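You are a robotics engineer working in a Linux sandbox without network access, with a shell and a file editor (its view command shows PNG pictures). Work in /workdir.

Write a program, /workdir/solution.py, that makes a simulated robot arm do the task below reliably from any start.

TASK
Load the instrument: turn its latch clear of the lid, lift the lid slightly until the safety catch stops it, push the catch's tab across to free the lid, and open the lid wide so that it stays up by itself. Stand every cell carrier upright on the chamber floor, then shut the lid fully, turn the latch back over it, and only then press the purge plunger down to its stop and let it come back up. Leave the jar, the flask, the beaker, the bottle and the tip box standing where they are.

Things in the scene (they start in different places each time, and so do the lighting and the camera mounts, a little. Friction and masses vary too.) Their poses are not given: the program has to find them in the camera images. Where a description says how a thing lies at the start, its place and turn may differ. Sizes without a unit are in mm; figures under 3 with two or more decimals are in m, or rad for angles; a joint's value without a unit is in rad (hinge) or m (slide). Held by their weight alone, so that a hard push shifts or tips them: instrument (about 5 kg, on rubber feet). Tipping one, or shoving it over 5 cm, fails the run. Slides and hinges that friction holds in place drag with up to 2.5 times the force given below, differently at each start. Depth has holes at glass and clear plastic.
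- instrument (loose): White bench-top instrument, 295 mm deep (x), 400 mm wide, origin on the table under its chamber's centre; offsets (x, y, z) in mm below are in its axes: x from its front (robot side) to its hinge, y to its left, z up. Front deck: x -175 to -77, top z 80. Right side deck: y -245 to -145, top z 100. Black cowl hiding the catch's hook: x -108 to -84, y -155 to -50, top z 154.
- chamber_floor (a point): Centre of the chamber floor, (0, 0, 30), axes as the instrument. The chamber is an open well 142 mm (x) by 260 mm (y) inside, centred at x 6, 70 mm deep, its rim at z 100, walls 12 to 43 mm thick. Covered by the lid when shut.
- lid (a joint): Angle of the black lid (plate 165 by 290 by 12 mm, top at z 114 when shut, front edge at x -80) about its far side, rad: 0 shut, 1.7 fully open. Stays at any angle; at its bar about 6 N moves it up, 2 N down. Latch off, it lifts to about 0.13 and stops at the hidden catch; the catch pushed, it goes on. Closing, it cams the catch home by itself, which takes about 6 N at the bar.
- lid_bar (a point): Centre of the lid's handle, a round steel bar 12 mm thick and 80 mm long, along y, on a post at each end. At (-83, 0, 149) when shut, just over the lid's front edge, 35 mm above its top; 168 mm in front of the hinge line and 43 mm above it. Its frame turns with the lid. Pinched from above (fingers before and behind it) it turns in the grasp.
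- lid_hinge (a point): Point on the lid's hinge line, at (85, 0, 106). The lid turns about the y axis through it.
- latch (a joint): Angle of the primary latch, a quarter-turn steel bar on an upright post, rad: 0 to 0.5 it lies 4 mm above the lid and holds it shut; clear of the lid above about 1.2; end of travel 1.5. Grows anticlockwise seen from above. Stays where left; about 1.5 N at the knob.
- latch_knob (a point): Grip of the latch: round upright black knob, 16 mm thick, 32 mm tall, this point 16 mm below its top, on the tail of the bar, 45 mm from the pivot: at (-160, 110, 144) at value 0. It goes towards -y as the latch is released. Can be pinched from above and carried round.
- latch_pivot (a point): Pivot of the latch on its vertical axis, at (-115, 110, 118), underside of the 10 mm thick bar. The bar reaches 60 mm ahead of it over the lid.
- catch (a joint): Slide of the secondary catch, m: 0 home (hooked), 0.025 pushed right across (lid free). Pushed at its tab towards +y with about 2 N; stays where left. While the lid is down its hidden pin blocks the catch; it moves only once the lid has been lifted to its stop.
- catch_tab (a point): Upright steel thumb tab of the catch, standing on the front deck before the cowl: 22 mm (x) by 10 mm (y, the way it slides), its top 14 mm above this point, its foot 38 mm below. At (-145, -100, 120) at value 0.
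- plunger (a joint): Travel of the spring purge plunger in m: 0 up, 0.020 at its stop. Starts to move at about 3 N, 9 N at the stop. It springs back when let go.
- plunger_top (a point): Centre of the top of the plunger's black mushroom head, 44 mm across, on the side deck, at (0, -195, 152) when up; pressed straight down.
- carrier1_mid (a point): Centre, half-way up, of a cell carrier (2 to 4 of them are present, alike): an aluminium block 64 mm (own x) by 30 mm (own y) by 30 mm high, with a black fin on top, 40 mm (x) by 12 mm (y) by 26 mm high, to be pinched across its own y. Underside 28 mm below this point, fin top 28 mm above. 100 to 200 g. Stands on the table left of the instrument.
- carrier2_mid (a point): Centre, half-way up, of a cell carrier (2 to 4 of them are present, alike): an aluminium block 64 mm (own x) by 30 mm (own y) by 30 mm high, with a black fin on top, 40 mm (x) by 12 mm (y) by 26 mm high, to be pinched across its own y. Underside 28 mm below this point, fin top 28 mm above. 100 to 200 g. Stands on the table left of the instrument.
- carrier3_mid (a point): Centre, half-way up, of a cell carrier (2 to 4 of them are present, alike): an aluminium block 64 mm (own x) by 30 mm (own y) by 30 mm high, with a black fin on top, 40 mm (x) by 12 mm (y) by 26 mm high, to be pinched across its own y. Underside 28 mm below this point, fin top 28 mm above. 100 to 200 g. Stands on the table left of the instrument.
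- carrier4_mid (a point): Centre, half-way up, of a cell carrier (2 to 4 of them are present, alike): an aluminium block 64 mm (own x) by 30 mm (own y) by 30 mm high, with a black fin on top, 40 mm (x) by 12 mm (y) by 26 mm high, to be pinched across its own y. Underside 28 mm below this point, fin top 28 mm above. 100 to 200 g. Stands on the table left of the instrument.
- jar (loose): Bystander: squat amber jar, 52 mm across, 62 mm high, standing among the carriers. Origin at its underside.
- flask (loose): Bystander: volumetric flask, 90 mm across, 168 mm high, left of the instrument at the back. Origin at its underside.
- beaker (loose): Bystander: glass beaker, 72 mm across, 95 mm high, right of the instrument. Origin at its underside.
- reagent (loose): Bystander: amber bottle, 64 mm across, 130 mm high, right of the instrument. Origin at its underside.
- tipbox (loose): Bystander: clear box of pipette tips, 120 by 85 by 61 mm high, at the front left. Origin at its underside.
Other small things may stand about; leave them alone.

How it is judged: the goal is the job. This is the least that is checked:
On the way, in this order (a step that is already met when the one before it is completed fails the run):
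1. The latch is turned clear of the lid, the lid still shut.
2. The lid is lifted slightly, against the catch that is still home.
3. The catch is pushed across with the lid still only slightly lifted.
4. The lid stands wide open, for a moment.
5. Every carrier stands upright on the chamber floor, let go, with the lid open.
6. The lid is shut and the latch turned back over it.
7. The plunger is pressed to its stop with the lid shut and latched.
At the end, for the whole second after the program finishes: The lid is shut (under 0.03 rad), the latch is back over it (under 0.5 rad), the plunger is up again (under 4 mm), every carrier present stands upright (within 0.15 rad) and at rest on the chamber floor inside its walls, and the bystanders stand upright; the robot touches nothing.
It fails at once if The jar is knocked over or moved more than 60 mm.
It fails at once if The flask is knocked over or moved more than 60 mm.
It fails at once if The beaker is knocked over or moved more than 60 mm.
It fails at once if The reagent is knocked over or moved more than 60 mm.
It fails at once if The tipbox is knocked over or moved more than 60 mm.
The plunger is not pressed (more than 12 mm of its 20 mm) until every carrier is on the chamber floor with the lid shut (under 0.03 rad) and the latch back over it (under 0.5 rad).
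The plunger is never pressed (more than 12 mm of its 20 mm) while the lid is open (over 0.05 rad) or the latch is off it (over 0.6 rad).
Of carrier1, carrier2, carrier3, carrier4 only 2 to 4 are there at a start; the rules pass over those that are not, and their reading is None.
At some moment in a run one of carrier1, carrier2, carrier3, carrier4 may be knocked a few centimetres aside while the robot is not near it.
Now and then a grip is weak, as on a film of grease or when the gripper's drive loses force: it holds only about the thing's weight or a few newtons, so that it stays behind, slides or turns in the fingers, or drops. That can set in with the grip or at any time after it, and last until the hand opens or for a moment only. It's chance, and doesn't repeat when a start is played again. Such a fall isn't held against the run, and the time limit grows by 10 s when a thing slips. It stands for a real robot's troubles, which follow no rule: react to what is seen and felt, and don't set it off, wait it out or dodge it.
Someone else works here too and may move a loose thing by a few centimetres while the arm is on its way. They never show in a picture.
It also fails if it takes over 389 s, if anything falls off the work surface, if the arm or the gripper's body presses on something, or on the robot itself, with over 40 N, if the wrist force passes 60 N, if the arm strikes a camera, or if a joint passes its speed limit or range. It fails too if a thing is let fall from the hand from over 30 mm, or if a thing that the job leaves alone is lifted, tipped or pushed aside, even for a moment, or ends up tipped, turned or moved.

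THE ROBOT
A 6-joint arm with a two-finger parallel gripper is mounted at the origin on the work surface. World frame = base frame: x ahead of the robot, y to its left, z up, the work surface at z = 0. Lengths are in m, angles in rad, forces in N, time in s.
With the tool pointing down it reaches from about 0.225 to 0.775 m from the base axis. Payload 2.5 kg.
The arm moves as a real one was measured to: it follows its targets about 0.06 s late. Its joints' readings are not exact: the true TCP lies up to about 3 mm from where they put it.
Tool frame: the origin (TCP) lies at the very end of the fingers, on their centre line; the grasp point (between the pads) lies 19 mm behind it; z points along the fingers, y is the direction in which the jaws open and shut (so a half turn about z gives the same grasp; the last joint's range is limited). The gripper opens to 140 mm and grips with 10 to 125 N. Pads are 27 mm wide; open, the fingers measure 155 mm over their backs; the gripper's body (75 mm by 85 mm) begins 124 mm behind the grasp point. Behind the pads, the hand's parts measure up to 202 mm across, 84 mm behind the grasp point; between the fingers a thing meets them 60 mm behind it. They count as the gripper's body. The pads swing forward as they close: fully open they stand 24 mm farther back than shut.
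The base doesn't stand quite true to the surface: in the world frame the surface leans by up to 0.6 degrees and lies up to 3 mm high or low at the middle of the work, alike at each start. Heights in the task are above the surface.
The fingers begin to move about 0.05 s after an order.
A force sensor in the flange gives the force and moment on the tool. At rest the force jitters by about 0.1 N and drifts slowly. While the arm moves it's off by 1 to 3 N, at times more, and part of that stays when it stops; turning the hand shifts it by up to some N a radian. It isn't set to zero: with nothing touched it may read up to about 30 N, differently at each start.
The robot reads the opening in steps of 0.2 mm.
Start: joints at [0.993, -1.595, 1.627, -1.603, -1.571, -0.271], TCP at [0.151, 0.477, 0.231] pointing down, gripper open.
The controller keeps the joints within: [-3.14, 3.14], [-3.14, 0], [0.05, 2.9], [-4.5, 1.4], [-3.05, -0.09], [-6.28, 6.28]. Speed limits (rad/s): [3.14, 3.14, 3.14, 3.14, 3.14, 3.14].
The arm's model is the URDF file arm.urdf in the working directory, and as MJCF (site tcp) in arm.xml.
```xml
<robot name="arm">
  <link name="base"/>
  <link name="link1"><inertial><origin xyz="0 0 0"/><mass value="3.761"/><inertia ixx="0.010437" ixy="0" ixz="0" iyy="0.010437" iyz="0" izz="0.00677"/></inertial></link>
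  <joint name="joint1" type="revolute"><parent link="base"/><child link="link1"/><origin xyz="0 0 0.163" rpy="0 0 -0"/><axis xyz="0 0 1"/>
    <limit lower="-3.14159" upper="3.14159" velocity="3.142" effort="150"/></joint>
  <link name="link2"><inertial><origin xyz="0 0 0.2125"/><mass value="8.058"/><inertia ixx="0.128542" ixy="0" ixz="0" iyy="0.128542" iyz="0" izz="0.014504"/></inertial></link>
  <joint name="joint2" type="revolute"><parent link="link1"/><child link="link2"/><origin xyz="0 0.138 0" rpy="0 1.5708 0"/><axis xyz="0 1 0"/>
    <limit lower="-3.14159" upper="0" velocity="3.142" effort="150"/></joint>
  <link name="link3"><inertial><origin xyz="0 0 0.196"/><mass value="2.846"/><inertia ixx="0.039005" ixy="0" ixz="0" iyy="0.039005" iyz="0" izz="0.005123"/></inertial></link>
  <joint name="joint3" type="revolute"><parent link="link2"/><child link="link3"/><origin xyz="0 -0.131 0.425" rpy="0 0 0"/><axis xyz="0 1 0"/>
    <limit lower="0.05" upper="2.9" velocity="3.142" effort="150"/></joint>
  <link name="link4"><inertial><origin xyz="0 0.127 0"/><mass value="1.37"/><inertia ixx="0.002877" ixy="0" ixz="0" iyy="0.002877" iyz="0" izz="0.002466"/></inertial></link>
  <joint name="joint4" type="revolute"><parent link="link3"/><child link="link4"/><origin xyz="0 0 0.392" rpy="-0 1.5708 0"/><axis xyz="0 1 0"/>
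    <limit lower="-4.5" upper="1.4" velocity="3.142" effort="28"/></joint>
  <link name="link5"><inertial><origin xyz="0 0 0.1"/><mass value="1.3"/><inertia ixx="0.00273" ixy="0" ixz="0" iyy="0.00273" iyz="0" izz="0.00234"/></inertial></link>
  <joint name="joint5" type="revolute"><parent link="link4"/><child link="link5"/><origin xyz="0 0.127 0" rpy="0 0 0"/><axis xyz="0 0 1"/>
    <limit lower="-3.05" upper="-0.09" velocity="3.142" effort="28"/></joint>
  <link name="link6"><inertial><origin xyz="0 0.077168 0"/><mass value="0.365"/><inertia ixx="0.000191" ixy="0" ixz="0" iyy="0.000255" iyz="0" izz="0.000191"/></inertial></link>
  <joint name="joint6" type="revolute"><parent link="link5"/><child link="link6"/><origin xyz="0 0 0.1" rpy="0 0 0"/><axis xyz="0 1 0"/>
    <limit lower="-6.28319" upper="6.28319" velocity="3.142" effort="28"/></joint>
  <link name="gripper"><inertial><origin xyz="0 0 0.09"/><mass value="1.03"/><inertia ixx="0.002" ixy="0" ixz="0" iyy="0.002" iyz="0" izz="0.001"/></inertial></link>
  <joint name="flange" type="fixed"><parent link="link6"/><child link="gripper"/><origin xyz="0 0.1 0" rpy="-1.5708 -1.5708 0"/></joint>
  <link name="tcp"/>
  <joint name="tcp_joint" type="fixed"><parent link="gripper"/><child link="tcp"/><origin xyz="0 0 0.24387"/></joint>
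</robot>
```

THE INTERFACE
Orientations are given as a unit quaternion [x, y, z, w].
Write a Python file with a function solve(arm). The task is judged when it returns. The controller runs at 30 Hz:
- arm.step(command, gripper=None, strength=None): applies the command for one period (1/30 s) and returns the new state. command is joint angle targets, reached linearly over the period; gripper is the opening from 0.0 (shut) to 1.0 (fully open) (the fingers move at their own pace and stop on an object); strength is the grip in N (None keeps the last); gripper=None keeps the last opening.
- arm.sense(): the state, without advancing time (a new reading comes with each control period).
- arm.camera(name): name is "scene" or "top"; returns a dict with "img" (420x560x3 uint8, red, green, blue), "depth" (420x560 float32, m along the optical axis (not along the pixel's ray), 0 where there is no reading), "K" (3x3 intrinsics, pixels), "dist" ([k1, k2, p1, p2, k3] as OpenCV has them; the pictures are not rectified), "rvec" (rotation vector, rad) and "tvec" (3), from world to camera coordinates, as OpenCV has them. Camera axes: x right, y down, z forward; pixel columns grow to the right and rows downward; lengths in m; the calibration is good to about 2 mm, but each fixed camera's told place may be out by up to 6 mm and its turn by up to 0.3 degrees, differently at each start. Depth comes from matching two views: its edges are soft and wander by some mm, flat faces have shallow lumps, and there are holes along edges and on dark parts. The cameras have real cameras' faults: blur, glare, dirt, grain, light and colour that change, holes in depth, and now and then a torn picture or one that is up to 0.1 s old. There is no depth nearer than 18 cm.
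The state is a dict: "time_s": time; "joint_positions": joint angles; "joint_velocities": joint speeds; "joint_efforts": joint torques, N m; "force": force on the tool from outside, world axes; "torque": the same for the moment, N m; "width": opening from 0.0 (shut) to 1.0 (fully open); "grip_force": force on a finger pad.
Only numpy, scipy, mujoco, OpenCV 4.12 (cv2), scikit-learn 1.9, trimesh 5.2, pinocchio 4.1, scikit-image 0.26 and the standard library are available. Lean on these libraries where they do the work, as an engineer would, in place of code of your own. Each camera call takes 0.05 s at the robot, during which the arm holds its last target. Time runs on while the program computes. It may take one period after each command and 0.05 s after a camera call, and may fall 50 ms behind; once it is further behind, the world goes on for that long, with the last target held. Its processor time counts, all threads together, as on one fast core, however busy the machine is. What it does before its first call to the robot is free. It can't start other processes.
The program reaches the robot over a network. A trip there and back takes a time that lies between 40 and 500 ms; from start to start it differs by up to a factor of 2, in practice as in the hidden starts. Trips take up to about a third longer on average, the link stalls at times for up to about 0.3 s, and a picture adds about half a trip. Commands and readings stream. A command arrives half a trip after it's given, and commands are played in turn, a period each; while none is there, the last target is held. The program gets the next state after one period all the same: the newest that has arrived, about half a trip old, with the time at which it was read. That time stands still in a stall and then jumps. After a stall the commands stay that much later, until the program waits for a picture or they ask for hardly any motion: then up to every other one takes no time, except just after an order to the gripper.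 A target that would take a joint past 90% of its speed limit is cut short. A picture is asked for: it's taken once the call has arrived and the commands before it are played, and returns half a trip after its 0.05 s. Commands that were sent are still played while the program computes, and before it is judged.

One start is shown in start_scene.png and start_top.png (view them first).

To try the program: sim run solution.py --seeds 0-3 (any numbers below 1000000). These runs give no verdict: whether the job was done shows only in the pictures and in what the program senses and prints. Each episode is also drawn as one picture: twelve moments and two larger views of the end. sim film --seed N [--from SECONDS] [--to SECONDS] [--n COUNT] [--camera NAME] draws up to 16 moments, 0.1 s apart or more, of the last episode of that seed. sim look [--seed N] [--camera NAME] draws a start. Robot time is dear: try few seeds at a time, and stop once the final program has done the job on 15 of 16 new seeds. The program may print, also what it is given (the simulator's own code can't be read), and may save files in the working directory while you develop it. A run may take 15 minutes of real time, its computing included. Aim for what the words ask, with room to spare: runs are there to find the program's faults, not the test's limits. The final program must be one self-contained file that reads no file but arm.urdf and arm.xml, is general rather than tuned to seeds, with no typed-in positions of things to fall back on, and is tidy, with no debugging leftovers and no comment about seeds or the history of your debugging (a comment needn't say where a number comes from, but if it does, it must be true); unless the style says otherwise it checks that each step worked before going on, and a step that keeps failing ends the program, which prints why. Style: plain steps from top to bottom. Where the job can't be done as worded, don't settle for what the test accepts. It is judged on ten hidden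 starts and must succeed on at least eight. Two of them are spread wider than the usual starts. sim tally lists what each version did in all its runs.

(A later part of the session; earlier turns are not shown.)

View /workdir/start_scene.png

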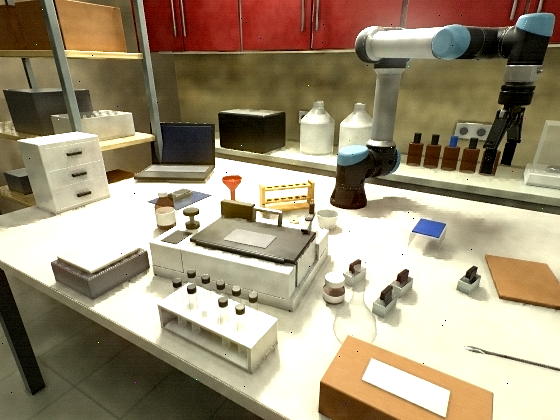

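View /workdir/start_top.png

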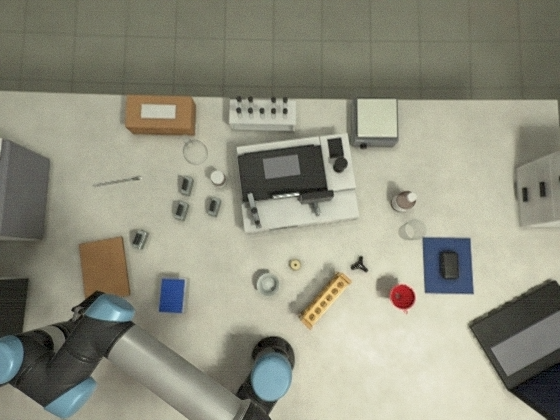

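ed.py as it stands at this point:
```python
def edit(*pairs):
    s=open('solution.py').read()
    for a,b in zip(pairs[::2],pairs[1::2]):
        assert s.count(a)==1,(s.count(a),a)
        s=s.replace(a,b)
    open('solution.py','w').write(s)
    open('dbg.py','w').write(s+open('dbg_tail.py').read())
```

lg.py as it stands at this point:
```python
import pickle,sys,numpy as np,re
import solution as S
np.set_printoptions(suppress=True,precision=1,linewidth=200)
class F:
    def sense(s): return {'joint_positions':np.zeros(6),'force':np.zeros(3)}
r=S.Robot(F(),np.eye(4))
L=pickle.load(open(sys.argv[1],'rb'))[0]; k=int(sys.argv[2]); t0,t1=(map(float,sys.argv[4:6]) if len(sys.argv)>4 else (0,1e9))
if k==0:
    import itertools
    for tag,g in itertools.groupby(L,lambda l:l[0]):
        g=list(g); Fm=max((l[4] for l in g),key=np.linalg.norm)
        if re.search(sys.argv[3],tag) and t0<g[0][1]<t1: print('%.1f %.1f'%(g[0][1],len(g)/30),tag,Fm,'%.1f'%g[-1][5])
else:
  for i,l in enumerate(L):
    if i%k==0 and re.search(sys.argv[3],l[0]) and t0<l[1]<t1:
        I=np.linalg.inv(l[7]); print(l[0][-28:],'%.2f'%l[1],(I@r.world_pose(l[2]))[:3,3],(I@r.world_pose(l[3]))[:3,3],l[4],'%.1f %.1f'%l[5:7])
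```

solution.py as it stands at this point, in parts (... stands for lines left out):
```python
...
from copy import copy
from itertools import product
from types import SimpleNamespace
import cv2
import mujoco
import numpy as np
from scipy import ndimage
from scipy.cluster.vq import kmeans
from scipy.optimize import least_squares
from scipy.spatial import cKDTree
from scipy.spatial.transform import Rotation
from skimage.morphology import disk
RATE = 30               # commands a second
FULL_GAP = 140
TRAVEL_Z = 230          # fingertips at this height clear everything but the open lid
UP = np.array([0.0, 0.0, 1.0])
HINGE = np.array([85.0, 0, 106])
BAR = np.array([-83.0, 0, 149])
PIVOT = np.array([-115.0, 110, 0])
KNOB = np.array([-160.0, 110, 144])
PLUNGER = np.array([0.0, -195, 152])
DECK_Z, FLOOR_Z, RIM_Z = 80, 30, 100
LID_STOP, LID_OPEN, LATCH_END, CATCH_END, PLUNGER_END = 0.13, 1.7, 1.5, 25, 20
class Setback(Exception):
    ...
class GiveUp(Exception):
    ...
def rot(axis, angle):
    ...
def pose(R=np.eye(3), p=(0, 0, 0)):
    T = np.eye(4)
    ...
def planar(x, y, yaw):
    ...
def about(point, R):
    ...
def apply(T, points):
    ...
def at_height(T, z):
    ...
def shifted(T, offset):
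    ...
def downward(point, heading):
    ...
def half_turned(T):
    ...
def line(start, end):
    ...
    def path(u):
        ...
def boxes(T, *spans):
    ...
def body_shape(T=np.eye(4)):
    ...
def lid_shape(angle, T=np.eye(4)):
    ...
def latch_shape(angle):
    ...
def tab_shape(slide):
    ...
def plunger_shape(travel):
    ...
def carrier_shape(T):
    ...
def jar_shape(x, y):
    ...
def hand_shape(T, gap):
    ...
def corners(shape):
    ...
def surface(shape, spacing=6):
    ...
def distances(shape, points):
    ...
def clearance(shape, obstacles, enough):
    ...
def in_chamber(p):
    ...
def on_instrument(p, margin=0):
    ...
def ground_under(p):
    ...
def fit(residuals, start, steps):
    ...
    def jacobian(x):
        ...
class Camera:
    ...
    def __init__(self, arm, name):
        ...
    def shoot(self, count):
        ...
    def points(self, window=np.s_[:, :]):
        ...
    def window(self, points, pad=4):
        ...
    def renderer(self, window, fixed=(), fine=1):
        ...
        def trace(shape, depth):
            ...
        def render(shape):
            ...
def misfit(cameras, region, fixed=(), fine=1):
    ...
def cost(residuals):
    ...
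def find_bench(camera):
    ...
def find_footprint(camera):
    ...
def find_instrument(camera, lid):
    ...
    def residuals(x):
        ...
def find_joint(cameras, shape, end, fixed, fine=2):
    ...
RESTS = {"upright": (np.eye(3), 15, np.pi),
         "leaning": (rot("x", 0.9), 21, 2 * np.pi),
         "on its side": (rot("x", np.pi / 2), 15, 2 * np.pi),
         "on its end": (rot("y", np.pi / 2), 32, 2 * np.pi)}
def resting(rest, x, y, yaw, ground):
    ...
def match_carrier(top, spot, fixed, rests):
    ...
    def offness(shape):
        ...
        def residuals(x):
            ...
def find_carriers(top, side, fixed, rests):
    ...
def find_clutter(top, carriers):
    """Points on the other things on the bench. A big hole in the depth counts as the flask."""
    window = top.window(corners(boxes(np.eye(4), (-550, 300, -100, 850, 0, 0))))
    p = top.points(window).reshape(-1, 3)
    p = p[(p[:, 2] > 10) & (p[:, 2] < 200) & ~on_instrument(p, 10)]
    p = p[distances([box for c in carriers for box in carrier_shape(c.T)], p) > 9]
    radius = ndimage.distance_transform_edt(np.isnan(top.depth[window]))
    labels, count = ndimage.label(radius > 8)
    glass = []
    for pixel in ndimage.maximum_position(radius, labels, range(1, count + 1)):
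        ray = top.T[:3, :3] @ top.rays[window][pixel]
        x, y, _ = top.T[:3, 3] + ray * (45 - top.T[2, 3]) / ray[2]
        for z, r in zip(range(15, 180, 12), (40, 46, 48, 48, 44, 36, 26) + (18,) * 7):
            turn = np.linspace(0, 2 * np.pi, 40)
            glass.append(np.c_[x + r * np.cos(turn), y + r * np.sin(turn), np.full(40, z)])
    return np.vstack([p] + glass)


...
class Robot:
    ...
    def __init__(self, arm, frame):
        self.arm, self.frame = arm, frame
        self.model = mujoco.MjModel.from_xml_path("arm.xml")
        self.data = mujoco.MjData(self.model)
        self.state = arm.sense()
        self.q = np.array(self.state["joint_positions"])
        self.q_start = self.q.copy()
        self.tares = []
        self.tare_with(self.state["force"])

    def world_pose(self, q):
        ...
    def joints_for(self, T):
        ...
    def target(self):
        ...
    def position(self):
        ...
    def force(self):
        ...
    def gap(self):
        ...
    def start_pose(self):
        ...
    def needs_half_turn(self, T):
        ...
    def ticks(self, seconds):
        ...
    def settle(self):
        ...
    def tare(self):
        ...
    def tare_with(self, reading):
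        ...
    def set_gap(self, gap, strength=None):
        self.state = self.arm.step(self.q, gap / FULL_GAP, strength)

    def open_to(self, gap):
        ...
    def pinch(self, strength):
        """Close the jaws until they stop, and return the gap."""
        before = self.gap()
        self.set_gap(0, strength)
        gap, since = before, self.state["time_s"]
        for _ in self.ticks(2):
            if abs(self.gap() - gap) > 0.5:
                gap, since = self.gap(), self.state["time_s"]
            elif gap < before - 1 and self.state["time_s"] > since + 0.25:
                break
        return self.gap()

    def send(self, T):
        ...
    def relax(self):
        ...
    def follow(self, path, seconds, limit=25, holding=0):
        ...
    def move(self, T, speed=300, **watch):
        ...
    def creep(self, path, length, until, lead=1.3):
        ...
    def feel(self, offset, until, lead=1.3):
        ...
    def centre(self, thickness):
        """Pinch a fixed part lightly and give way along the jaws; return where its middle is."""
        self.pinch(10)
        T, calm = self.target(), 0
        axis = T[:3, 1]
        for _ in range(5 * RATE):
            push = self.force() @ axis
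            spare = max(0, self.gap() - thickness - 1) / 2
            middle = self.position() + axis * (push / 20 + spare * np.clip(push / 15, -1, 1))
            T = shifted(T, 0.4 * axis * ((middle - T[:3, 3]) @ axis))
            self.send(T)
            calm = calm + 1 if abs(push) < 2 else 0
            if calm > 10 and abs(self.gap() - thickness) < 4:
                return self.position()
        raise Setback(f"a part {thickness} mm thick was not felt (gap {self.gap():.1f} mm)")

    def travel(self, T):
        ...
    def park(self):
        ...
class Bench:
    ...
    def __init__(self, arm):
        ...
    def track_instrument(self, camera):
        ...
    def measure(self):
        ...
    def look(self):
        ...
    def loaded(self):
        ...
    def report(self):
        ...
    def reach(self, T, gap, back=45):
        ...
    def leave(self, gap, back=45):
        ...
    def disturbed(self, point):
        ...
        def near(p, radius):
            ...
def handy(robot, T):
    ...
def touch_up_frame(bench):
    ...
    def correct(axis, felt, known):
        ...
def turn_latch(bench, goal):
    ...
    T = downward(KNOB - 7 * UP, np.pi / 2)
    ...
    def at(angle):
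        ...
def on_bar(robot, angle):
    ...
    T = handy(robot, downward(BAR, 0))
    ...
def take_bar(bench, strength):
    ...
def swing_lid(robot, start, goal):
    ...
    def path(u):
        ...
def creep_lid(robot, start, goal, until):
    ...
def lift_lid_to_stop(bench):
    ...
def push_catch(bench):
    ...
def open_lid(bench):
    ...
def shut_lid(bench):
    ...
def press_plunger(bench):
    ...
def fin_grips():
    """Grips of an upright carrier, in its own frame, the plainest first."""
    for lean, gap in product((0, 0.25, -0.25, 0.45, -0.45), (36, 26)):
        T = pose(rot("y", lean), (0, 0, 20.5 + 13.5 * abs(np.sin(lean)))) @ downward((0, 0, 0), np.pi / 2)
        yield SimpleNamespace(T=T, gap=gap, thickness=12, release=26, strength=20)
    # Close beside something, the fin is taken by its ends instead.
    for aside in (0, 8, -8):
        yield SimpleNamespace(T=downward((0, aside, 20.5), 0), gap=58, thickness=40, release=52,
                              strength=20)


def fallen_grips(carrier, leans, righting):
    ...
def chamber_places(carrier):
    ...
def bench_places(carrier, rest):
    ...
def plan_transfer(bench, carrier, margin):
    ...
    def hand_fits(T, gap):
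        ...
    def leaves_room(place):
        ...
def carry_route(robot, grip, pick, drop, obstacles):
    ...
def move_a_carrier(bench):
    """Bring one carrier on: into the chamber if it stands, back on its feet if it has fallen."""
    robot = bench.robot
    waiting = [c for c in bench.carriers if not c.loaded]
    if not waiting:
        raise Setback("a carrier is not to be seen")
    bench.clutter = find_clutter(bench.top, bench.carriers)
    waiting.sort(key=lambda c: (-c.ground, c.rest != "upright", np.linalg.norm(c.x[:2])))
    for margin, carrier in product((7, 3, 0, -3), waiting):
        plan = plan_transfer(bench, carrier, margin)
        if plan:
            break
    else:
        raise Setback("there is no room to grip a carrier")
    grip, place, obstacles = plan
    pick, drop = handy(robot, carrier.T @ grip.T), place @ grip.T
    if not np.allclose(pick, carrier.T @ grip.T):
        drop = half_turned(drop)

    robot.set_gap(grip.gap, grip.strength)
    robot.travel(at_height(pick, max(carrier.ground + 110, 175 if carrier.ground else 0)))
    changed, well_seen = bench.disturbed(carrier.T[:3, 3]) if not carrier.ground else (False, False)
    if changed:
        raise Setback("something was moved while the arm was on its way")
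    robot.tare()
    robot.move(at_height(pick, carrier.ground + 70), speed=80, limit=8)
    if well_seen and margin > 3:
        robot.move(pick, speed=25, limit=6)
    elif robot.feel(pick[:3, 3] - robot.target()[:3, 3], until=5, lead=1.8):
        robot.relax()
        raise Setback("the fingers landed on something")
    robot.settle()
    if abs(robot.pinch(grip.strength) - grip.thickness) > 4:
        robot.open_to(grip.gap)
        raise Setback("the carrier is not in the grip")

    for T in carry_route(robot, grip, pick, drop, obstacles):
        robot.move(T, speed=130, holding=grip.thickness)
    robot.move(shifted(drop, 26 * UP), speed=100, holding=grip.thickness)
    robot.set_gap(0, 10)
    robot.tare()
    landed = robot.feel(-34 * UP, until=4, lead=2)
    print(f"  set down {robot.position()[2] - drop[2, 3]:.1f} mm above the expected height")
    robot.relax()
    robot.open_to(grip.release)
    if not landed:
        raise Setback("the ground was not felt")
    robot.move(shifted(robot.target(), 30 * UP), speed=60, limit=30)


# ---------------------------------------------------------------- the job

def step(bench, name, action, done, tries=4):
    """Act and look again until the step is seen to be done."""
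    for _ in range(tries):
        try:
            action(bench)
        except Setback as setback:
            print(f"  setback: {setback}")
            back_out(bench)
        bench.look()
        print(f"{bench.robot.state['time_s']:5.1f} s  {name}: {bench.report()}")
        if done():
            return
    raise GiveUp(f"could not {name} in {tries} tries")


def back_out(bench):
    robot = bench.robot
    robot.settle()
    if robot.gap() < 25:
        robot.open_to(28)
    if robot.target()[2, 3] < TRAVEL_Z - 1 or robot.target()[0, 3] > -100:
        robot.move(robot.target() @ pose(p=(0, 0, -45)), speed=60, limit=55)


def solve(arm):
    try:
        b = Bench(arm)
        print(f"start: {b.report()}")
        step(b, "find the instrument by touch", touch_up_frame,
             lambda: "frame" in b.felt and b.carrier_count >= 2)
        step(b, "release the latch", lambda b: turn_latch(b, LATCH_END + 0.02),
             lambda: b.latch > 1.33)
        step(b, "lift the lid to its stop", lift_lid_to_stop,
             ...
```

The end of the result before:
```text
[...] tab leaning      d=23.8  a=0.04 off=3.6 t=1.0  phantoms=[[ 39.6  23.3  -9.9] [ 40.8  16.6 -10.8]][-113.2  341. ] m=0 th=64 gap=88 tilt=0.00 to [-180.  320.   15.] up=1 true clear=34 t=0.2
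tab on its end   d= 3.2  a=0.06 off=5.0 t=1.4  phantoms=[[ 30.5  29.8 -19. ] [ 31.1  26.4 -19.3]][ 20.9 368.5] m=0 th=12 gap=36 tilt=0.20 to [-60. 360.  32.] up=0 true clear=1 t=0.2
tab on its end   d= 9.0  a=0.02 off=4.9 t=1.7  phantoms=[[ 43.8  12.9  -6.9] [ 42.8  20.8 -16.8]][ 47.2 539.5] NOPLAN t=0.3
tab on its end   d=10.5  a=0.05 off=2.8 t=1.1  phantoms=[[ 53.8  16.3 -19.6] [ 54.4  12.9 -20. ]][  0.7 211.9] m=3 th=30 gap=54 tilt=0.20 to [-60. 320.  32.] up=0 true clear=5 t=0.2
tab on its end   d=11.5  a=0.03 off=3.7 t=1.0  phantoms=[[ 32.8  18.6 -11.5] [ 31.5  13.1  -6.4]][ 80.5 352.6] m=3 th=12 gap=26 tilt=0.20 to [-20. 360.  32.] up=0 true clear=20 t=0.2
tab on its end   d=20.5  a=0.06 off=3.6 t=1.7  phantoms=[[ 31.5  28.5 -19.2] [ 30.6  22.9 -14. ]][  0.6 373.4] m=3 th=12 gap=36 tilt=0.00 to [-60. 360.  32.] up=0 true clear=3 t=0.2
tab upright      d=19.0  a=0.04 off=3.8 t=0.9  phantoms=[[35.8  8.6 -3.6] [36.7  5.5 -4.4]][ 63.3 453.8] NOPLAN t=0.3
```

```bash
cd /workdir; python - <<'E'
from ed import edit
edit('''    p = top.points(window).reshape(-1, 3)
    p = p[(p[:, 2] > 10) & (p[:, 2] < 200) & ~on_instrument(p, 10)]
    p = p[distances([box for c in carriers for box in carrier_shape(c.T)], p) > 9]
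''','''    p, render = top.points(window), top.renderer(window)
    shapes = [box for c in carriers for box in carrier_shape(c.T)]
    blur = ndimage.binary_dilation(render([]) - render(shapes) > 1) & (p[..., 2] < 45)
    p = p[(p[..., 2] > 10) & (p[..., 2] < 200) & ~on_instrument(p, 10) & ~blur]
    p = p[distances(shapes, p) > 9]
''',
'''    for lean, gap in product((0, 0.25, -0.25, 0.45, -0.45), (36, 26)):
        T = pose(rot("y", lean), (0, 0, 20.5 + 13.5 * abs(np.sin(lean)))) @ downward((0, 0, 0), np.pi / 2)
        yield SimpleNamespace(T=T, gap=gap, thickness=12, release=26, strength=20)
    # Close beside something, the fin is taken by its ends instead.
    for aside in (0, 8, -8):
        yield SimpleNamespace(T=downward((0, aside, 20.5), 0), gap=58, thickness=40, release=52,
                              strength=20)
''','''    def tool(heading, lean, aside=0):
        tip = (0, aside, 20.5 + 13.5 * abs(np.sin(lean)))
        return downward(tip, heading) @ pose(rot("y", lean))

    for lean, gap in product((0, 0.25, -0.25, 0.45, -0.45), (36, 26)):
        yield SimpleNamespace(T=tool(np.pi / 2, lean), gap=gap, thickness=12, release=26,
                              strength=20)
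    # Close beside something, the fin is taken by its ends instead.
    for lean, aside in product((0, 0.25, -0.25), (0, 8, -8)):
        yield SimpleNamespace(T=tool(0, lean, aside), gap=58, thickness=40, release=52,
                              strength=20)
''')
E
cat > hookA.py <<'E'

def _hook():
    global fin_grips
    f0=fin_grips
    def f():
        g=[x for x in f0() if x.thickness==40]; return g[1:]+g[:1]
    fin_grips=f
E
cat > hookB.py <<'E'

def _hook():
    global plan_transfer
    p0=plan_transfer; todo=list(_TODO)
    def p(bench,carrier,margin):
        if not todo: 
            r=p0(bench,carrier,margin)
            if r: print('   plan',carrier.rest,round(float(carrier.off),1),margin,r[0].thickness,r[0].gap,round(float(np.arccos(-(carrier.T@r[0].T)[2,2]*.99999)),2),r[1][:3,3])
            return r
        frm,to,ground=todo[0]
        if carrier.rest!=frm: return None
        others=[box for c in bench.carriers if c is not carrier for box in carrier_shape(c.T)]
        ob=cKDTree(np.vstack([bench.clutter,surface(bench.instrument+others)])); st=cKDTree(ob.data[(ob.data[:,2]>33)|~on_instrument(ob.data,1)])
        ok=lambda T,g: clearance(hand_shape(T,g),st,7)>=7 and bench.robot.joints_for(handy(bench.robot,at_height(T,230))) is not None
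        for place in ([resting(to,6,40,y,30) for y in (1.3,-1.3)] if ground else bench_places(carrier,to)):
            g=next(fallen_grips(SimpleNamespace(T=place,rest=to),[0 if ground else np.pi/4],True))
            for flip in (np.eye(4),pose(rot('z',np.pi))) if frm=='upright' else (np.eye(4),):
                if ok(carrier.T@flip@g.T,g.gap) and ok(place@g.T,g.release) and clearance(carrier_shape(place),st,20)>=20:
                    carrier.T=carrier.T@flip; todo.pop(0); return g,place,ob
    plan_transfer=p
E
cat dbg.py hookA.py > hA.py
(cat dbg.py hookB.py; echo "_TODO=[('upright','on its side',0),('upright','on its end',0)]") > hB.py
(cat dbg.py hookB.py; echo "_TODO=[('upright','on its side',0),('on its side','on its side',30)]") > hC.py
(sim run hA.py --seeds 1 > rA.txt; sim run dbg.py --seeds 8 > rD.txt) & (sim run hB.py --seeds 10 >rB.txt; sim run hC.py --seeds 5 > rC.txt) ; wait
cat > sh.sh <<'E'
cat "$@" | sed 's/carrier upright at/U/g; s/  */ /g; s/(forces smoothed.*limit)//' | cut -c1-250
E
sh sh.sh r[A-D].txt
```

```text
seed 1: ran (31.81 s, 0.38 s of it while the program computed)
 peaks : {'wrist_N': 51.17, 'joint_speed': 0.52}
 printed:
 start: lid -0.005, latch 0.18, catch -0 mm, plunger 5 mm; U [-85. 230. 15.]; U [-80. 314. 15.]
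 z corrected by -0.1 mm
 x corrected by -0.9 mm
 setback: a part 105 mm thick was not felt (gap 104.6 mm)
 stopped: the hand met a force of [ 6. 2. -47.] N
 logs/230113243.pkl
seed 1 drawn, picture: /workdir/pics/film_20_1.png
1 run
seed 10: ran (127.07 s, 2.23 s of it while the program computed)
 peaks : {'wrist_N': 41.63, 'joint_speed': 0.63}; upsets: ['carrier1 knocked at 17.3 s']
 printed:
 start: lid 0.002, latch 0.14, catch -3 mm, plunger 4 mm; U [-293. 522. 15.]; U [-19. 404. 15.]
 z corrected by 1.0 mm
 x corrected by -2.2 mm
 setback: a part 105 mm thick was not felt (gap 104.5 mm)
 the instrument has moved by [-27. -2.] mm
 32.6 s find the instrument by touch: lid 0.001, latch 0.10, catch 0 mm, plunger 4 mm; U [-281. 516. 15.]; U [ 37. 400. 15.]
 z corrected by 0.0 mm
 x corrected by 1.0 mm
 setback: a part 105 mm thick was not felt (gap 104.5 mm)
 the instrument has moved by [-29. 4.] mm
 63.4 s find the instrument by touch: lid 0.003, latch 0.08, catch 1 mm, plunger 3 mm; U [ 56. 399. 15.]; U [-265. 505. 15.]
 z corrected by 0.1 mm
 x corrected by -0.0 mm
 setback: a part 105 mm thick was not felt (gap 104.5 mm)
 the instrument has moved by [-23. -1.] mm
 93.6 s find the instrument by touch: lid 0.005, latch 0.10, catch -2 mm, plunger 3 mm; U [-256. 499. 15.]; U [ 67. 402. 15.]
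 z corrected by 0.0 mm
 x corrected by 0.2 mm
 setback: a part 105 mm thick was not felt (gap 104.5 mm)
 the instrument has moved by [-23. -1.] mm
 124.0 s find the instrument by touch: lid 0.002, latch 0.08, catch -2 mm, plunger 2 mm; U [ 81. 404. 15.]; U [-244. 494. 15.]
 stopped: could not find the instrument by touch in 4 tries
 logs/230256092.pkl
seed 10 drawn, picture: /workdir/pics/film_21_10.png
1 run
seed 5: ran (283.04 s, 4.05 s of it while the program computed)
 peaks : {'wrist_N': 30.34, 'joint_speed': 0.62}; upsets: ['carrier3 knocked at 59.7 s']
 printed:
 start: lid 0.000, latch 0.20, catch 0 mm, plunger 3 mm; U [-243. 261. 15.]; U [-59. 449. 15.]
 z corrected by -2.9 mm
 x corrected by -2.0 mm
 y corrected by 1.8 mm
 29.3 s find the instrument by touch: lid -0.001, latch 0.20, catch 0 mm, plunger 3 mm
 41.5 s release the latch: lid -0.001, latch 1.47, catch 0 mm, plunger 2 mm
 55.6 s lift the lid to its stop: lid 0.130, latch 1.46, catch 0 mm, plunger 3 mm
 68.9 s push the catch across: lid 0.128, latch 1.45, catch 22 mm, plunger 3 mm
 87.9 s open the lid: lid 1.665, latch 1.50, catch 23 mm, plunger 3 mm; U [-58. 449. 15.]; U [-223. 226. 15.]
 set down 4.1 mm above the expected height
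 110.3 s load the carriers: lid 1.664, latch 1.49, catch 23 mm, plunger 3 mm; carrier on its side at [-218. 241. 15.]; U [-58. 449. 15.]
 set down 0.9 mm above the expected height
 132.8 s load the carriers: lid 1.665, latch 1.47, catch 23 mm, plunger 2 mm; U [-59. 449. 15.]; carrier on its side at [ 4. 40. 45.]
 plan on its side 3.6 7 64 88 0.0 [-180. 240. 15.]
 set down 0.2 mm above the expected height
 164.1 s load the carriers: lid 1.667, latch 1.49, catch 23 mm, plunger 3 mm; carrier on its side at [-177. 241. 15.]; U [-59. 449. 15.]
 plan upright 3.5 7 12 36 0.0 [ 6. -85. 45.]
 set down 0.2 mm above the expected height
 188.6 s load the carriers: lid 1.668, latch 1.48, catch 23 mm, plunger 4 mm; carrier on its side at [-177. 241. 15.]; U [ 7. -85. 45.]
 plan on its side 2.4 7 64 88 0.62 [-180. 240. 15.]
 set down 3.0 mm above the expected height
 209.8 s load the carriers: lid 1.665, latch 1.50, catch 24 mm, plunger 2 mm; U [ 6. -86. 45.]; U [-183. 241. 15.]
 plan upright 4.0 7 12 36 0.0 [ 6. -35. 45.]
 set down 0.4 mm above the expected height
 231.7 s load the carriers: lid 1.667, latch 1.46, catch 24 mm, plunger 3 mm; U [ 7. -86. 45.]; U [ 4. -38. 45.]
 253.6 s shut the lid: lid -0.003, latch 1.49, catch 2 mm, plunger 3 mm
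 266.2 s latch the lid: lid -0.000, latch 0.01, catch 2 mm, plunger 3 mm
 the plunger stopped after 20.4 mm
 279.7 s purge: lid 0.002, latch 0.07, catch 1 mm, plunger 3 mm
 done
 logs/230724117.pkl
seed 5 drawn, picture: /workdir/pics/film_23_5.png
1 run
seed 8: ran (235.06 s, 3.62 s of it while the program computed)
 peaks : {'wrist_N': 30.38, 'joint_speed': 0.6}; upsets: ['carrier4 knocked at 16.6 s', 'carrier1 was moved 16 mm at 91.2 s']
 printed:
 start: lid -0.000, latch 0.07, catch -1 mm, plunger -0 mm; U [-222. 430. 15.]; U [-62. 353. 15.]; U [ 97. 374. 15.]; U [-155. 333. 15.]
 z corrected by -1.0 mm
 x corrected by -4.9 mm
 y corrected by 1.7 mm
 29.2 s find the instrument by touch: lid -0.000, latch 0.06, catch -2 mm, plunger -2 mm
 41.6 s release the latch: lid -0.005, latch 1.50, catch -1 mm, plunger 1 mm
 54.7 s lift the lid to its stop: lid 0.124, latch 1.50, catch -2 mm, plunger -0 mm
 68.0 s push the catch across: lid 0.124, latch 1.51, catch 26 mm, plunger 2 mm
 87.1 s open the lid: lid 1.677, latch 1.48, catch 26 mm, plunger -0 mm; U [ 97. 374. 15.]; U [-216. 468. 15.]; U [-63. 353. 15.]; U [-155. 333. 15.]
 setback: something was moved while the arm was on its way
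 95.3 s load the carriers: lid 1.675, latch 1.50, catch 28 mm, plunger 0 mm; U [-52. 365. 15.]; U [ 97. 373. 15.]; U [-216. 467. 15.]; U [-155. 333. 15.]
 set down -0.8 mm above the expected height
 118.7 s load the carriers: lid 1.677, latch 1.50, catch 28 mm, plunger 0 mm; U [-53. 366. 15.]; U [ 96. 374. 15.]; U [-216. 467. 15.]; U [ 4. -86. 45.]
 set down -0.6 mm above the expected height
 141.3 s load the carriers: lid 1.676, latch 1.50, catch 26 mm, plunger 0 mm; U [ 97. 374. 15.]; U [ 5. -88. 45.]; U [-217. 468. 15.]; U [ 7. -37. 45.]
 set down -0.9 mm above the expected height
 163.5 s load the carriers: lid 1.673, latch 1.49, catch 25 mm, plunger 0 mm; U [-216. 468. 15.]; U [ 5. 15. 45.]; U [ 6. -88. 45.]; U [ 9. -37. 45.]
 set down -0.8 mm above the expected height
 184.7 s load the carriers: lid 1.678, latch 1.50, catch 25 mm, plunger -0 mm; U [ 5. 13. 45.]; U [ 5. -88. 45.]; U [ 6. 63. 45.]; U [ 6. -37. 45.]
 205.8 s shut the lid: lid -0.003, latch 1.48, catch -0 mm, plunger 0 mm
 218.1 s latch the lid: lid -0.002, latch 0.03, catch -0 mm, plunger 0 mm
 the plunger stopped after 21.0 mm
 232.0 s purge: lid -0.000, latch 0.05, catch 0 mm, plunger -0 mm
 done
 logs/230502755.pkl
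seed 8 drawn, picture: /workdir/pics/film_22_8.png
1 run
```

```bash
cd /workdir; python lg.py logs/230256092.pkl 6 . 22.5 32 | head -60; python lg.py logs/230113243.pkl 8 . 24 32 | head -50
```

```text
touch_up_frame/centre/pinch 22.62 [-112.  -102.5  122. ] [-112.  -102.5  122. ] [ 0.   0.1 -0. ] 135.0 0.0
touch_up_frame/centre/pinch 22.81 [-112.  -102.5  122. ] [-112.  -102.5  122. ] [ 0.  -0.2 -0.3] 125.2 0.0
touch_up_frame/centre/pinch 23.01 [-112.  -102.5  122. ] [-111.9 -103.8  122.6] [-1.5 -7.5  3.9] 104.5 11.8
touch_up_frame/centre 23.22 [-112.  -103.2  122. ] [-111.9 -103.8  122.6] [-1.4 -7.6  3.7] 104.5 11.8
touch_up_frame/centre 23.41 [-112.  -104.2  122. ] [-112.  -104.1  122.6] [-2.4 -3.5  5.6] 104.5 11.8
touch_up_frame/centre 23.59 [-112.  -104.2  122. ] [-111.9 -104.3  122.5] [-2.7  2.8  7.1] 104.5 12.0
touch_up_frame/centre 23.81 [-112.  -104.2  122. ] [-111.9 -104.3  122.5] [-3.   2.5  6.9] 104.5 12.0
touch_up_frame/centre 24.01 [-112.  -104.2  122. ] [-111.9 -104.3  122.5] [-2.9  2.7  6.8] 104.5 12.0
touch_up_frame/centre 24.22 [-112.  -104.1  122. ] [-111.9 -104.3  122.5] [-2.7  2.6  6.8] 104.5 12.0
touch_up_frame/centre 24.42 [-112.  -104.1  122. ] [-111.9 -104.3  122.5] [-2.8  2.7  6.8] 104.5 12.0
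touch_up_frame/centre 24.62 [-112.  -104.1  122. ] [-111.9 -104.3  122.5] [-2.9  2.4  6.8] 104.5 12.0
touch_up_frame/centre 24.81 [-112.  -104.1  122. ] [-111.9 -104.2  122.5] [-3.   2.6  6.6] 104.5 12.0
touch_up_frame/centre 24.99 [-112.  -104.1  122. ] [-111.9 -104.2  122.5] [-2.6  2.6  6.7] 104.5 12.0
touch_up_frame/centre 25.20 [-112.  -104.1  122. ] [-111.9 -104.2  122.5] [-2.7  2.5  7. ] 104.5 12.0
touch_up_frame/centre 25.40 [-112.  -104.1  122. ] [-111.9 -104.2  122.5] [-2.6  2.5  6.7] 104.5 12.0
touch_up_frame/centre 25.62 [-112.  -104.1  122. ] [-111.9 -104.2  122.5] [-2.5  2.6  6.8] 104.5 12.0
touch_up_frame/centre 25.82 [-112.  -104.1  122. ] [-111.9 -104.2  122.5] [-2.7  2.5  6.9] 104.5 12.0
touch_up_frame/centre 26.02 [-112.  -104.1  122. ] [-111.9 -104.2  122.5] [-2.7  2.7  6.8] 104.5 12.0
touch_up_frame/centre 26.20 [-112.  -104.1  122. ] [-111.9 -104.2  122.5] [-2.5  2.5  6.6] 104.5 12.0
touch_up_frame/centre 26.27 [-112.  -104.1  122. ] [-111.9 -104.2  122.5] [-2.6  2.5  6.7] 104.5 12.0
touch_up_frame/centre 26.61 [-112.  -104.1  122. ] [-111.9 -104.2  122.5] [-2.6  2.6  6.8] 104.5 12.0
touch_up_frame/centre 26.80 [-112.  -104.1  122. ] [-111.9 -104.2  122.5] [-2.6  2.6  6.8] 104.5 12.0
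touch_up_frame/centre 27.02 [-112.  -104.1  122. ] [-111.9 -104.2  122.5] [-2.9  2.4  6.6] 104.5 12.0
touch_up_frame/centre 27.21 [-112.  -104.1  122. ] [-111.9 -104.2  122.5] [-2.6  2.6  6.7] 104.5 12.0
touch_up_frame/centre 27.42 [-112.  -104.1  122. ] [-111.9 -104.2  122.5] [-2.8  2.6  6.7] 104.5 12.0
touch_up_frame/centre 27.60 [-112.  -104.1  122. ] [-111.9 -104.2  122.5] [-2.5  2.7  6.6] 104.5 12.0
touch_up_frame/centre 27.82 [-112.  -104.1  122. ] [-111.9 -104.2  122.5] [-2.5  2.5  6.8] 104.5 12.0
touch_up_frame/centre 28.02 [-112.  -104.1  122. ] [-111.9 -104.2  122.5] [-2.7  2.5  6.9] 104.5 12.0
back_out/settle 28.19 [-112.  -104.1  122. ] [-111.9 -104.2  122.5] [-2.8  2.4  6.7] 104.5 12.0
back_out/settle 28.42 [-112.  -104.1  122. ] [-111.9 -104.2  122.5] [-2.4  2.4  6.8] 104.5 12.0
back_out/settle 28.62 [-112.  -104.1  122. ] [-111.9 -104.2  122.5] [-2.7  2.6  6.6] 104.5 12.0
back_out/settle 28.82 [-112.  -104.1  122. ] [-111.9 -104.2  122.5] [-2.6  2.6  6.8] 104.5 12.0
back_out/move 29.00 [-112.  -104.1  124.3] [-111.9 -104.2  122.5] [-2.5  2.7  6.8] 104.5 12.0
back_out/move 29.22 [-112.  -104.1  138.4] [-112.1 -104.   123.4] [  9.8  -5.5 -26.7] 104.0 18.2
back_out/move 29.41 [-112.  -104.1  156.2] [-113.8 -102.6  133.2] [  4.7   1.4 -38.3] 103.7 21.9
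back_out/move 29.62 [-112.  -104.1  166.7] [-113.7 -102.7  151.7] [  3.    0.1 -36.8] 103.7 21.8
look/park/travel/move 29.81 [-112.  -104.1  185.4] [-113.7 -102.8  162.9] [  2.   -0.2 -37.4] 103.7 21.3
look/park/travel/move 30.02 [-112.  -104.1  222.6] [-113.9 -102.6  179.2] [  1.6   0.4 -38.2] 103.0 20.9
look/park/travel/move 30.19 [-114.9  -99.4  230. ] [-111.8 -104.2  216.3] [ 1.7  1.1 -0.9] 47.3 0.0
look/park/travel/move 30.42 [-136.1  -64.8  230. ] [-114.3 -100.4  230. ] [ 0.2 -1.3 -1.8] 0.0 0.0
look/park/travel/move 30.61 [-173.9   -2.8  230. ] [-132.9  -70.   229.8] [ 1.5 -1.1 -1.8] 0.0 0.0
look/park/travel/move 30.82 [-223.9   78.8  230. ] [-170.9   -7.6  229.9] [ 1.2 -1.2  1.4] 0.0 0.0
look/park/travel/move 31.02 [-281.2  172.5  230. ] [-220.1   73.   230. ] [ 1.4 -1.9 -0.4] 0.0 0.0
look/park/travel/move 31.22 [-341.3  270.7  230. ] [-276.9  166.1  230.1] [ 1.8  0.4 -1.4] 0.0 0.0
look/park/travel/move 31.42 [-399.4  365.7  230. ] [-336.7  264.1  230.2] [ 1.1  0.7 -0.7] 0.0 0.0
look/park/travel/move 31.62 [-450.9  449.9  230. ] [-395.2  359.4  230.3] [ 1.  -1.5  0.2] 0.0 0.0
look/park/travel/move 31.82 [-491.1  515.6  230. ] [-447.4  444.5  230.2] [-0.2 -0.8 -0.2] 0.0 0.0
touch_up_frame/centre 24.16 [-112.  -106.4  122. ] [-111.7 -106.5  123. ] [-5.1  2.7 14.8] 104.6 8.2
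touch_up_frame/centre 24.44 [-112.  -106.3  122. ] [-111.7 -106.5  123. ] [-4.8  2.8 14.5] 104.6 8.2
touch_up_frame/centre 24.71 [-112.  -106.3  122. ] [-111.7 -106.4  123. ] [-4.8  2.7 14.4] 104.6 8.2
touch_up_frame/centre 24.97 [-112.  -106.3  122. ] [-111.7 -106.4  123. ] [-4.7  2.6 14.6] 104.6 8.2
touch_up_frame/centre 25.24 [-112.  -106.3  122. ] [-111.7 -106.4  123. ] [-4.6  2.5 14.6] 104.6 8.2
touch_up_frame/centre 25.51 [-112.  -106.3  122. ] [-111.7 -106.4  123. ] [-4.4  2.8 14.6] 104.6 8.2
touch_up_frame/centre 25.77 [-112.  -106.3  122. ] [-111.7 -106.4  123. ] [-4.7  2.7 14.7] 104.6 8.2
touch_up_frame/centre 26.03 [-112.  -106.3  122. ] [-111.7 -106.4  123. ] [-4.8  2.6 14.8] 104.6 8.2
touch_up_frame/centre 26.30 [-112.  -106.3  122. ] [-111.7 -106.4  123. ] [-4.7  2.5 14.6] 104.6 8.2
touch_up_frame/centre 26.57 [-112.  -106.3  122. ] [-111.7 -106.4  123. ] [-4.7  2.4 14.6] 104.6 8.2
touch_up_frame/centre 26.80 [-112.  -106.3  122. ] [-111.7 -106.4  123. ] [-4.8  2.4 14.7] 104.6 8.2
touch_up_frame/centre 27.09 [-112.  -106.3  122. ] [-111.7 -106.4  123. ] [-4.7  2.5 14.5] 104.6 8.2
touch_up_frame/centre 27.38 [-112.  -106.3  122. ] [-111.7 -106.4  123. ] [-4.7  2.5 14.5] 104.6 8.2
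touch_up_frame/centre 27.64 [-112.  -106.3  122. ] [-111.7 -106.4  123. ] [-4.6  2.6 14.4] 104.6 8.2
touch_up_frame/centre 27.89 [-112.  -106.3  122. ] [-111.7 -106.4  123. ] [-4.7  2.5 14.7] 104.6 8.2
touch_up_frame/centre 28.18 [-112.  -106.3  122. ] [-111.7 -106.4  123. ] [-4.5  2.3 14.6] 104.6 8.2
touch_up_frame/centre 28.43 [-112.  -106.3  122. ] [-111.7 -106.4  123. ] [-4.8  2.4 14.4] 104.6 8.2
back_out/settle 28.71 [-112.  -106.3  122. ] [-111.7 -106.4  123. ] [-4.6  2.5 14.4] 104.6 8.2
back_out/settle 28.96 [-112.  -106.3  122. ] [-111.7 -106.4  123. ] [-4.5  2.5 14.7] 104.6 8.2
back_out/move 29.23 [-112.  -106.3  122.3] [-111.7 -106.4  123. ] [-4.5  2.2 14.6] 104.6 8.2
back_out/move 29.49 [-112.  -106.3  138.4] [-111.7 -106.4  123.2] [-0.8  1.   4.7] 104.5 9.8
back_out/move 29.77 [-112.  -106.3  161.1] [-113.8 -104.8  136.1] [  3.3   1.2 -38.2] 103.7 22.4
look/park/travel/move 30.04 [-112.  -106.3  174.4] [-113.8 -104.9  158.3] [  2.6   1.2 -37.3] 103.7 22.2
look/park/travel/move/relax 30.31 [-114.  -104.7  165.4] [-114.2 -104.4  172.1] [  5.8   0.7 -48.1] 103.5 23.8
```

```bash
cd /workdir; python - <<'E'
from ed import edit
s=open('solution.py').read()
a=s.index('    for T in carry_route(robot, grip'); b=s.index('# ---------------------------------------------------------------- the job')
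c=s.index('def back_out'); d=s.index('def solve')
edit(s[a:b],'''    try:
        for T in carry_route(robot, grip, pick, drop, obstacles):
            robot.move(T, speed=130, holding=grip.thickness)
        robot.move(shifted(drop, 26 * UP), speed=100, holding=grip.thickness)
    except Setback:
        robot.settle()
        if robot.gap() > grip.thickness - 4:     # still in the hand: take it back
            robot.travel(shifted(pick, 26 * UP))
            set_down(robot, grip)
        raise
    set_down(robot, grip)


def set_down(robot, grip):
    """Lower the carrier until it stands, wherever it has slid to in the fingers, and let go."""
    robot.tare()
    landed = robot.feel(-36 * UP, until=4, lead=1.8)
    robot.relax()
    robot.open_to(grip.release)
    robot.move(shifted(robot.target(), 40 * UP), speed=60, limit=45)
    if not landed:
        raise Setback("the ground was not felt")


''',
s[c:d],'''def back_out(bench):
    """Let go of whatever is pinched, and draw the fingers clear."""
    robot = bench.robot
    robot.settle()
    robot.open_to(robot.free_gap)
    T = robot.target()
    if on_instrument(T[:3, 3], 50) and T[2, 3] > RIM_Z:
        robot.move(T @ pose(p=(0, 0, -45)), speed=60, limit=50)
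    elif T[2, 3] < RIM_Z:
        robot.move(shifted(T, 45 * UP), speed=60, limit=50)


''',
'''        self.state = self.arm.step(self.q, gap / FULL_GAP, strength)
''','''        self.free_gap = gap
        self.state = self.arm.step(self.q, gap / FULL_GAP, strength)
''',
'''        self.set_gap(0, strength)
''','''        self.state = self.arm.step(self.q, 0.0, strength)
''',
'''        self.tares = []
''','''        self.free_gap = FULL_GAP    # the opening last ordered, pinches apart
        self.tares = []
''',
'''        robot.open_to(grip.gap)
        raise Setback("the carrier is not''','''        raise Setback("the carrier is not''',
'''calm + 1 if abs(push) < 2 else 0''','''calm + 1 if abs(push) < 5 else 0''',
'''            if calm > 10 and''','''            if calm > 15 and''',
'''            middle = self.position() + axis * (push / 20 + spare * np.clip(push / 15, -1, 1))
            T = shifted(T, 0.4 * axis * ((middle - T[:3, 3]) @ axis))
''','''            middle = self.position() + axis * (push / 20 + spare * np.clip(push / 15, -1, 1))
            T = shifted(T, 0.4 * (middle - T[:3, 3]))
''')
E
cat dbg.py hookA.py > hA.py
(cat dbg.py hookB.py; echo "_TODO=[('upright','on its side',0),('upright','on its end',0)]") > hB.py
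sim run hA.py --seeds 1 > rA.txt & sim run hB.py --seeds 10 >rB.txt & sim run dbg.py --seeds 12,13 > rC.txt ; wait;  sh sh.sh r[A-C].txt
```

```text
seed 1: ran (177.82 s, 2.31 s of it while the program computed)
 peaks : {'wrist_N': 29.78, 'joint_speed': 0.57}; upsets: ['carrier4 knocked at 42.7 s']
 printed:
 start: lid -0.005, latch 0.18, catch -0 mm, plunger 5 mm; U [-85. 230. 15.]; U [-80. 314. 15.]
 z corrected by -0.1 mm
 x corrected by -0.9 mm
 y corrected by -4.0 mm
 28.0 s find the instrument by touch: lid -0.005, latch 0.18, catch -2 mm, plunger 5 mm
 40.0 s release the latch: lid -0.008, latch 1.44, catch -1 mm, plunger 5 mm
 53.5 s lift the lid to its stop: lid 0.120, latch 1.45, catch 0 mm, plunger 5 mm
 66.3 s push the catch across: lid 0.119, latch 1.45, catch 28 mm, plunger 5 mm
 85.3 s open the lid: lid 1.673, latch 1.47, catch 27 mm, plunger 5 mm; U [-82. 313. 15.]
 106.8 s load the carriers: lid 1.673, latch 1.44, catch 28 mm, plunger 5 mm; U [ 4. -84. 45.]; U [-115. 291. 15.]
 127.6 s load the carriers: lid 1.673, latch 1.47, catch 27 mm, plunger 5 mm; U [ 5. -83. 45.]; U [ 6. -29. 45.]
 148.9 s shut the lid: lid -0.007, latch 1.45, catch 1 mm, plunger 5 mm
 161.2 s latch the lid: lid -0.006, latch 0.03, catch 1 mm, plunger 5 mm
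 the plunger stopped after 19.6 mm
 174.6 s purge: lid -0.006, latch -0.00, catch 2 mm, plunger 5 mm
 done
 logs/231041165.pkl
seed 1 drawn, picture: /workdir/pics/film_27_1.png
1 run
seed 10: ran (211.82 s, 18.21 s of it while the program computed)
 peaks : {'wrist_N': 23.83, 'joint_speed': 0.59}; upsets: ['carrier1 knocked at 17.3 s']
 printed:
 start: lid 0.002, latch 0.14, catch -3 mm, plunger 4 mm; U [-293. 522. 15.]; U [-19. 404. 15.]
 z corrected by 1.0 mm
 x corrected by -2.2 mm
 y corrected by -1.8 mm
 28.0 s find the instrument by touch: lid 0.002, latch 0.14, catch -3 mm, plunger 2 mm
 40.2 s release the latch: lid 0.001, latch 1.47, catch -1 mm, plunger 2 mm
 53.3 s lift the lid to its stop: lid 0.129, latch 1.47, catch -2 mm, plunger -0 mm
 65.8 s push the catch across: lid 0.130, latch 1.43, catch 25 mm, plunger 4 mm
 84.5 s open the lid: lid 1.666, latch 1.48, catch 24 mm, plunger 2 mm; U [ 21. 398. 15.]; U [-293. 521. 15.]
 107.0 s load the carriers: lid 1.667, latch 1.46, catch 25 mm, plunger 2 mm; carrier on its side at [ 21. 399. 15.]; U [-293. 521. 15.]
 127.0 s load the carriers: lid 1.666, latch 1.47, catch 23 mm, plunger 4 mm; carrier on its side at [ 21. 400. 15.]; carrier on its end at [-262. 441. 32.]
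 plan on its side 3.0 7 64 88 0.79 [ 20. 400. 15.]
 150.0 s load the carriers: lid 1.666, latch 1.49, catch 24 mm, plunger 2 mm; U [ 22. 399. 15.]; carrier on its end at [-258. 442. 32.]
 plan upright 3.2 7 12 36 0.0 [ 6. -85. 45.]
 173.5 s load the carriers: lid 1.666, latch 1.48, catch 24 mm, plunger 3 mm; U [ 7. -86. 45.]; carrier on its end at [-259. 442. 32.]
 plan on its end 6.7 7 30 54 0.79 [-260. 400. 15.]
 190.5 s load the carriers: lid 1.667, latch 1.49, catch 24 mm, plunger 2 mm; U [ 7. -87. 45.]
 setback: a carrier is not to be seen
 193.8 s load the carriers: lid 1.663, latch 1.50, catch 24 mm, plunger 3 mm; U [ 7. -87. 45.]
 setback: a carrier is not to be seen
 197.3 s load the carriers: lid 1.663, latch 1.46, catch 25 mm, plunger 3 mm; U [ 8. -87. 45.]
 setback: a carrier is not to be seen
 200.6 s load the carriers: lid 1.667, latch 1.49, catch 25 mm, plunger 2 mm; U [ 8. -86. 45.]
 setback: a carrier is not to be seen
 204.0 s load the carriers: lid 1.666, latch 1.49, catch 23 mm, plunger 2 mm; U [ 7. -86. 45.]
 setback: a carrier is not to be seen
 207.4 s load the carriers: lid 1.667, latch 1.47, catch 24 mm, plunger 1 mm; U [ 7. -86. 45.]
 stopped: could not load the carriers in 10 tries
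 logs/231117367.pkl
seed 10 drawn, picture: /workdir/pics/film_25_10.png
1 run
seed 12: ran (227.89 s, 6.45 s of it while the program computed)
 peaks : {'wrist_N': 27.29, 'joint_speed': 0.59}; upsets: ['carrier2 knocked at 16.1 s']
 printed:
 start: lid -0.003, latch 0.30, catch -1 mm, plunger 1 mm; U [-325. 373. 15.]; U [-173. 452. 15.]; U [-163. 529. 15.]; U [-192. 258. 15.]
 z corrected by 0.3 mm
 x corrected by -1.9 mm
 y corrected by -2.2 mm
 27.8 s find the instrument by touch: lid -0.008, latch 0.27, catch 0 mm, plunger 3 mm
 40.0 s release the latch: lid -0.004, latch 1.48, catch 0 mm, plunger 1 mm
 54.6 s lift the lid to its stop: lid 0.123, latch 1.49, catch -2 mm, plunger 3 mm
 67.5 s push the catch across: lid 0.119, latch 1.49, catch 27 mm, plunger 3 mm
 86.5 s open the lid: lid 1.674, latch 1.49, catch 26 mm, plunger 4 mm; U [-163. 529. 15.]; U [-173. 453. 15.]; U [-257. 390. 15.]; U [-192. 258. 15.]
 110.6 s load the carriers: lid 1.673, latch 1.49, catch 27 mm, plunger 4 mm; U [-173. 452. 15.]; U [-257. 390. 15.]; U [-163. 529. 15.]; U [ 4. -86. 45.]
 133.5 s load the carriers: lid 1.675, latch 1.48, catch 26 mm, plunger 3 mm; U [-174. 452. 15.]; U [-163. 529. 15.]; U [ 2. -36. 45.]; U [ 5. -85. 45.]
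 154.8 s load the carriers: lid 1.675, latch 1.48, catch 27 mm, plunger 3 mm; U [ 1. -35. 45.]; U [-163. 529. 15.]; U [ 5. -85. 45.]; U [ 2. 13. 45.]
 176.8 s load the carriers: lid 1.674, latch 1.47, catch 27 mm, plunger 4 mm; U [ 1. 13. 45.]; U [ 2. -34. 45.]; U [ 5. -85. 45.]; U [ 3. 65. 45.]
 199.1 s shut the lid: lid -0.004, latch 1.47, catch 3 mm, plunger 4 mm
 211.3 s latch the lid: lid -0.005, latch 0.08, catch 2 mm, plunger 3 mm
 the plunger stopped after 20.8 mm
 224.8 s purge: lid -0.003, latch 0.09, catch 3 mm, plunger 3 mm
 done
 logs/231127137.pkl
seed 13: ran (224.18 s, 3.3 s of it while the program computed)
 peaks : {'wrist_N': 27.97, 'joint_speed': 0.6}; upsets: ['carrier1 knocked at 51.5 s', 'carrier1 was moved 32 mm at 124.9 s']
 printed:
 start: lid 0.007, latch 0.03, catch -0 mm, plunger 4 mm; U [-207. 447. 15.]; U [-91. 368. 15.]; U [-49. 203. 15.]
 z corrected by -2.9 mm
 x corrected by 0.1 mm
 y corrected by -0.7 mm
 30.8 s find the instrument by touch: lid 0.006, latch -0.01, catch -0 mm, plunger 4 mm
 43.8 s release the latch: lid 0.003, latch 1.51, catch -1 mm, plunger 3 mm
 59.2 s lift the lid to its stop: lid 0.135, latch 1.50, catch 0 mm, plunger 4 mm
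 73.5 s push the catch across: lid 0.134, latch 1.50, catch 26 mm, plunger 3 mm
 93.3 s open the lid: lid 1.664, latch 1.47, catch 26 mm, plunger 4 mm; U [-201. 509. 15.]; U [-91. 367. 15.]; U [-49. 202. 15.]
 121.2 s load the carriers: lid 1.664, latch 1.49, catch 27 mm, plunger 3 mm; U [-201. 508. 15.]; U [-91. 367. 15.]; U [ 6. -86. 45.]
 144.5 s load the carriers: lid 1.663, latch 1.48, catch 27 mm, plunger 0 mm; U [ 7. -34. 45.]; U [-215. 480. 15.]; U [ 8. -85. 45.]
 169.7 s load the carriers: lid 1.668, latch 1.50, catch 27 mm, plunger 4 mm; U [ 6. 14. 45.]; U [ 7. -33. 45.]; U [ 6. -86. 45.]
 192.8 s shut the lid: lid 0.006, latch 1.49, catch -0 mm, plunger 4 mm
 205.9 s latch the lid: lid 0.008, latch 0.03, catch -1 mm, plunger 4 mm
 the plunger stopped after 20.8 mm
 220.6 s purge: lid 0.006, latch 0.04, catch -0 mm, plunger 4 mm
 done
 logs/231108343.pkl
seed 12 drawn, picture: /workdir/pics/film_26_12.png
seed 13 drawn, picture: /workdir/pics/film_26_13.png
2 run
```

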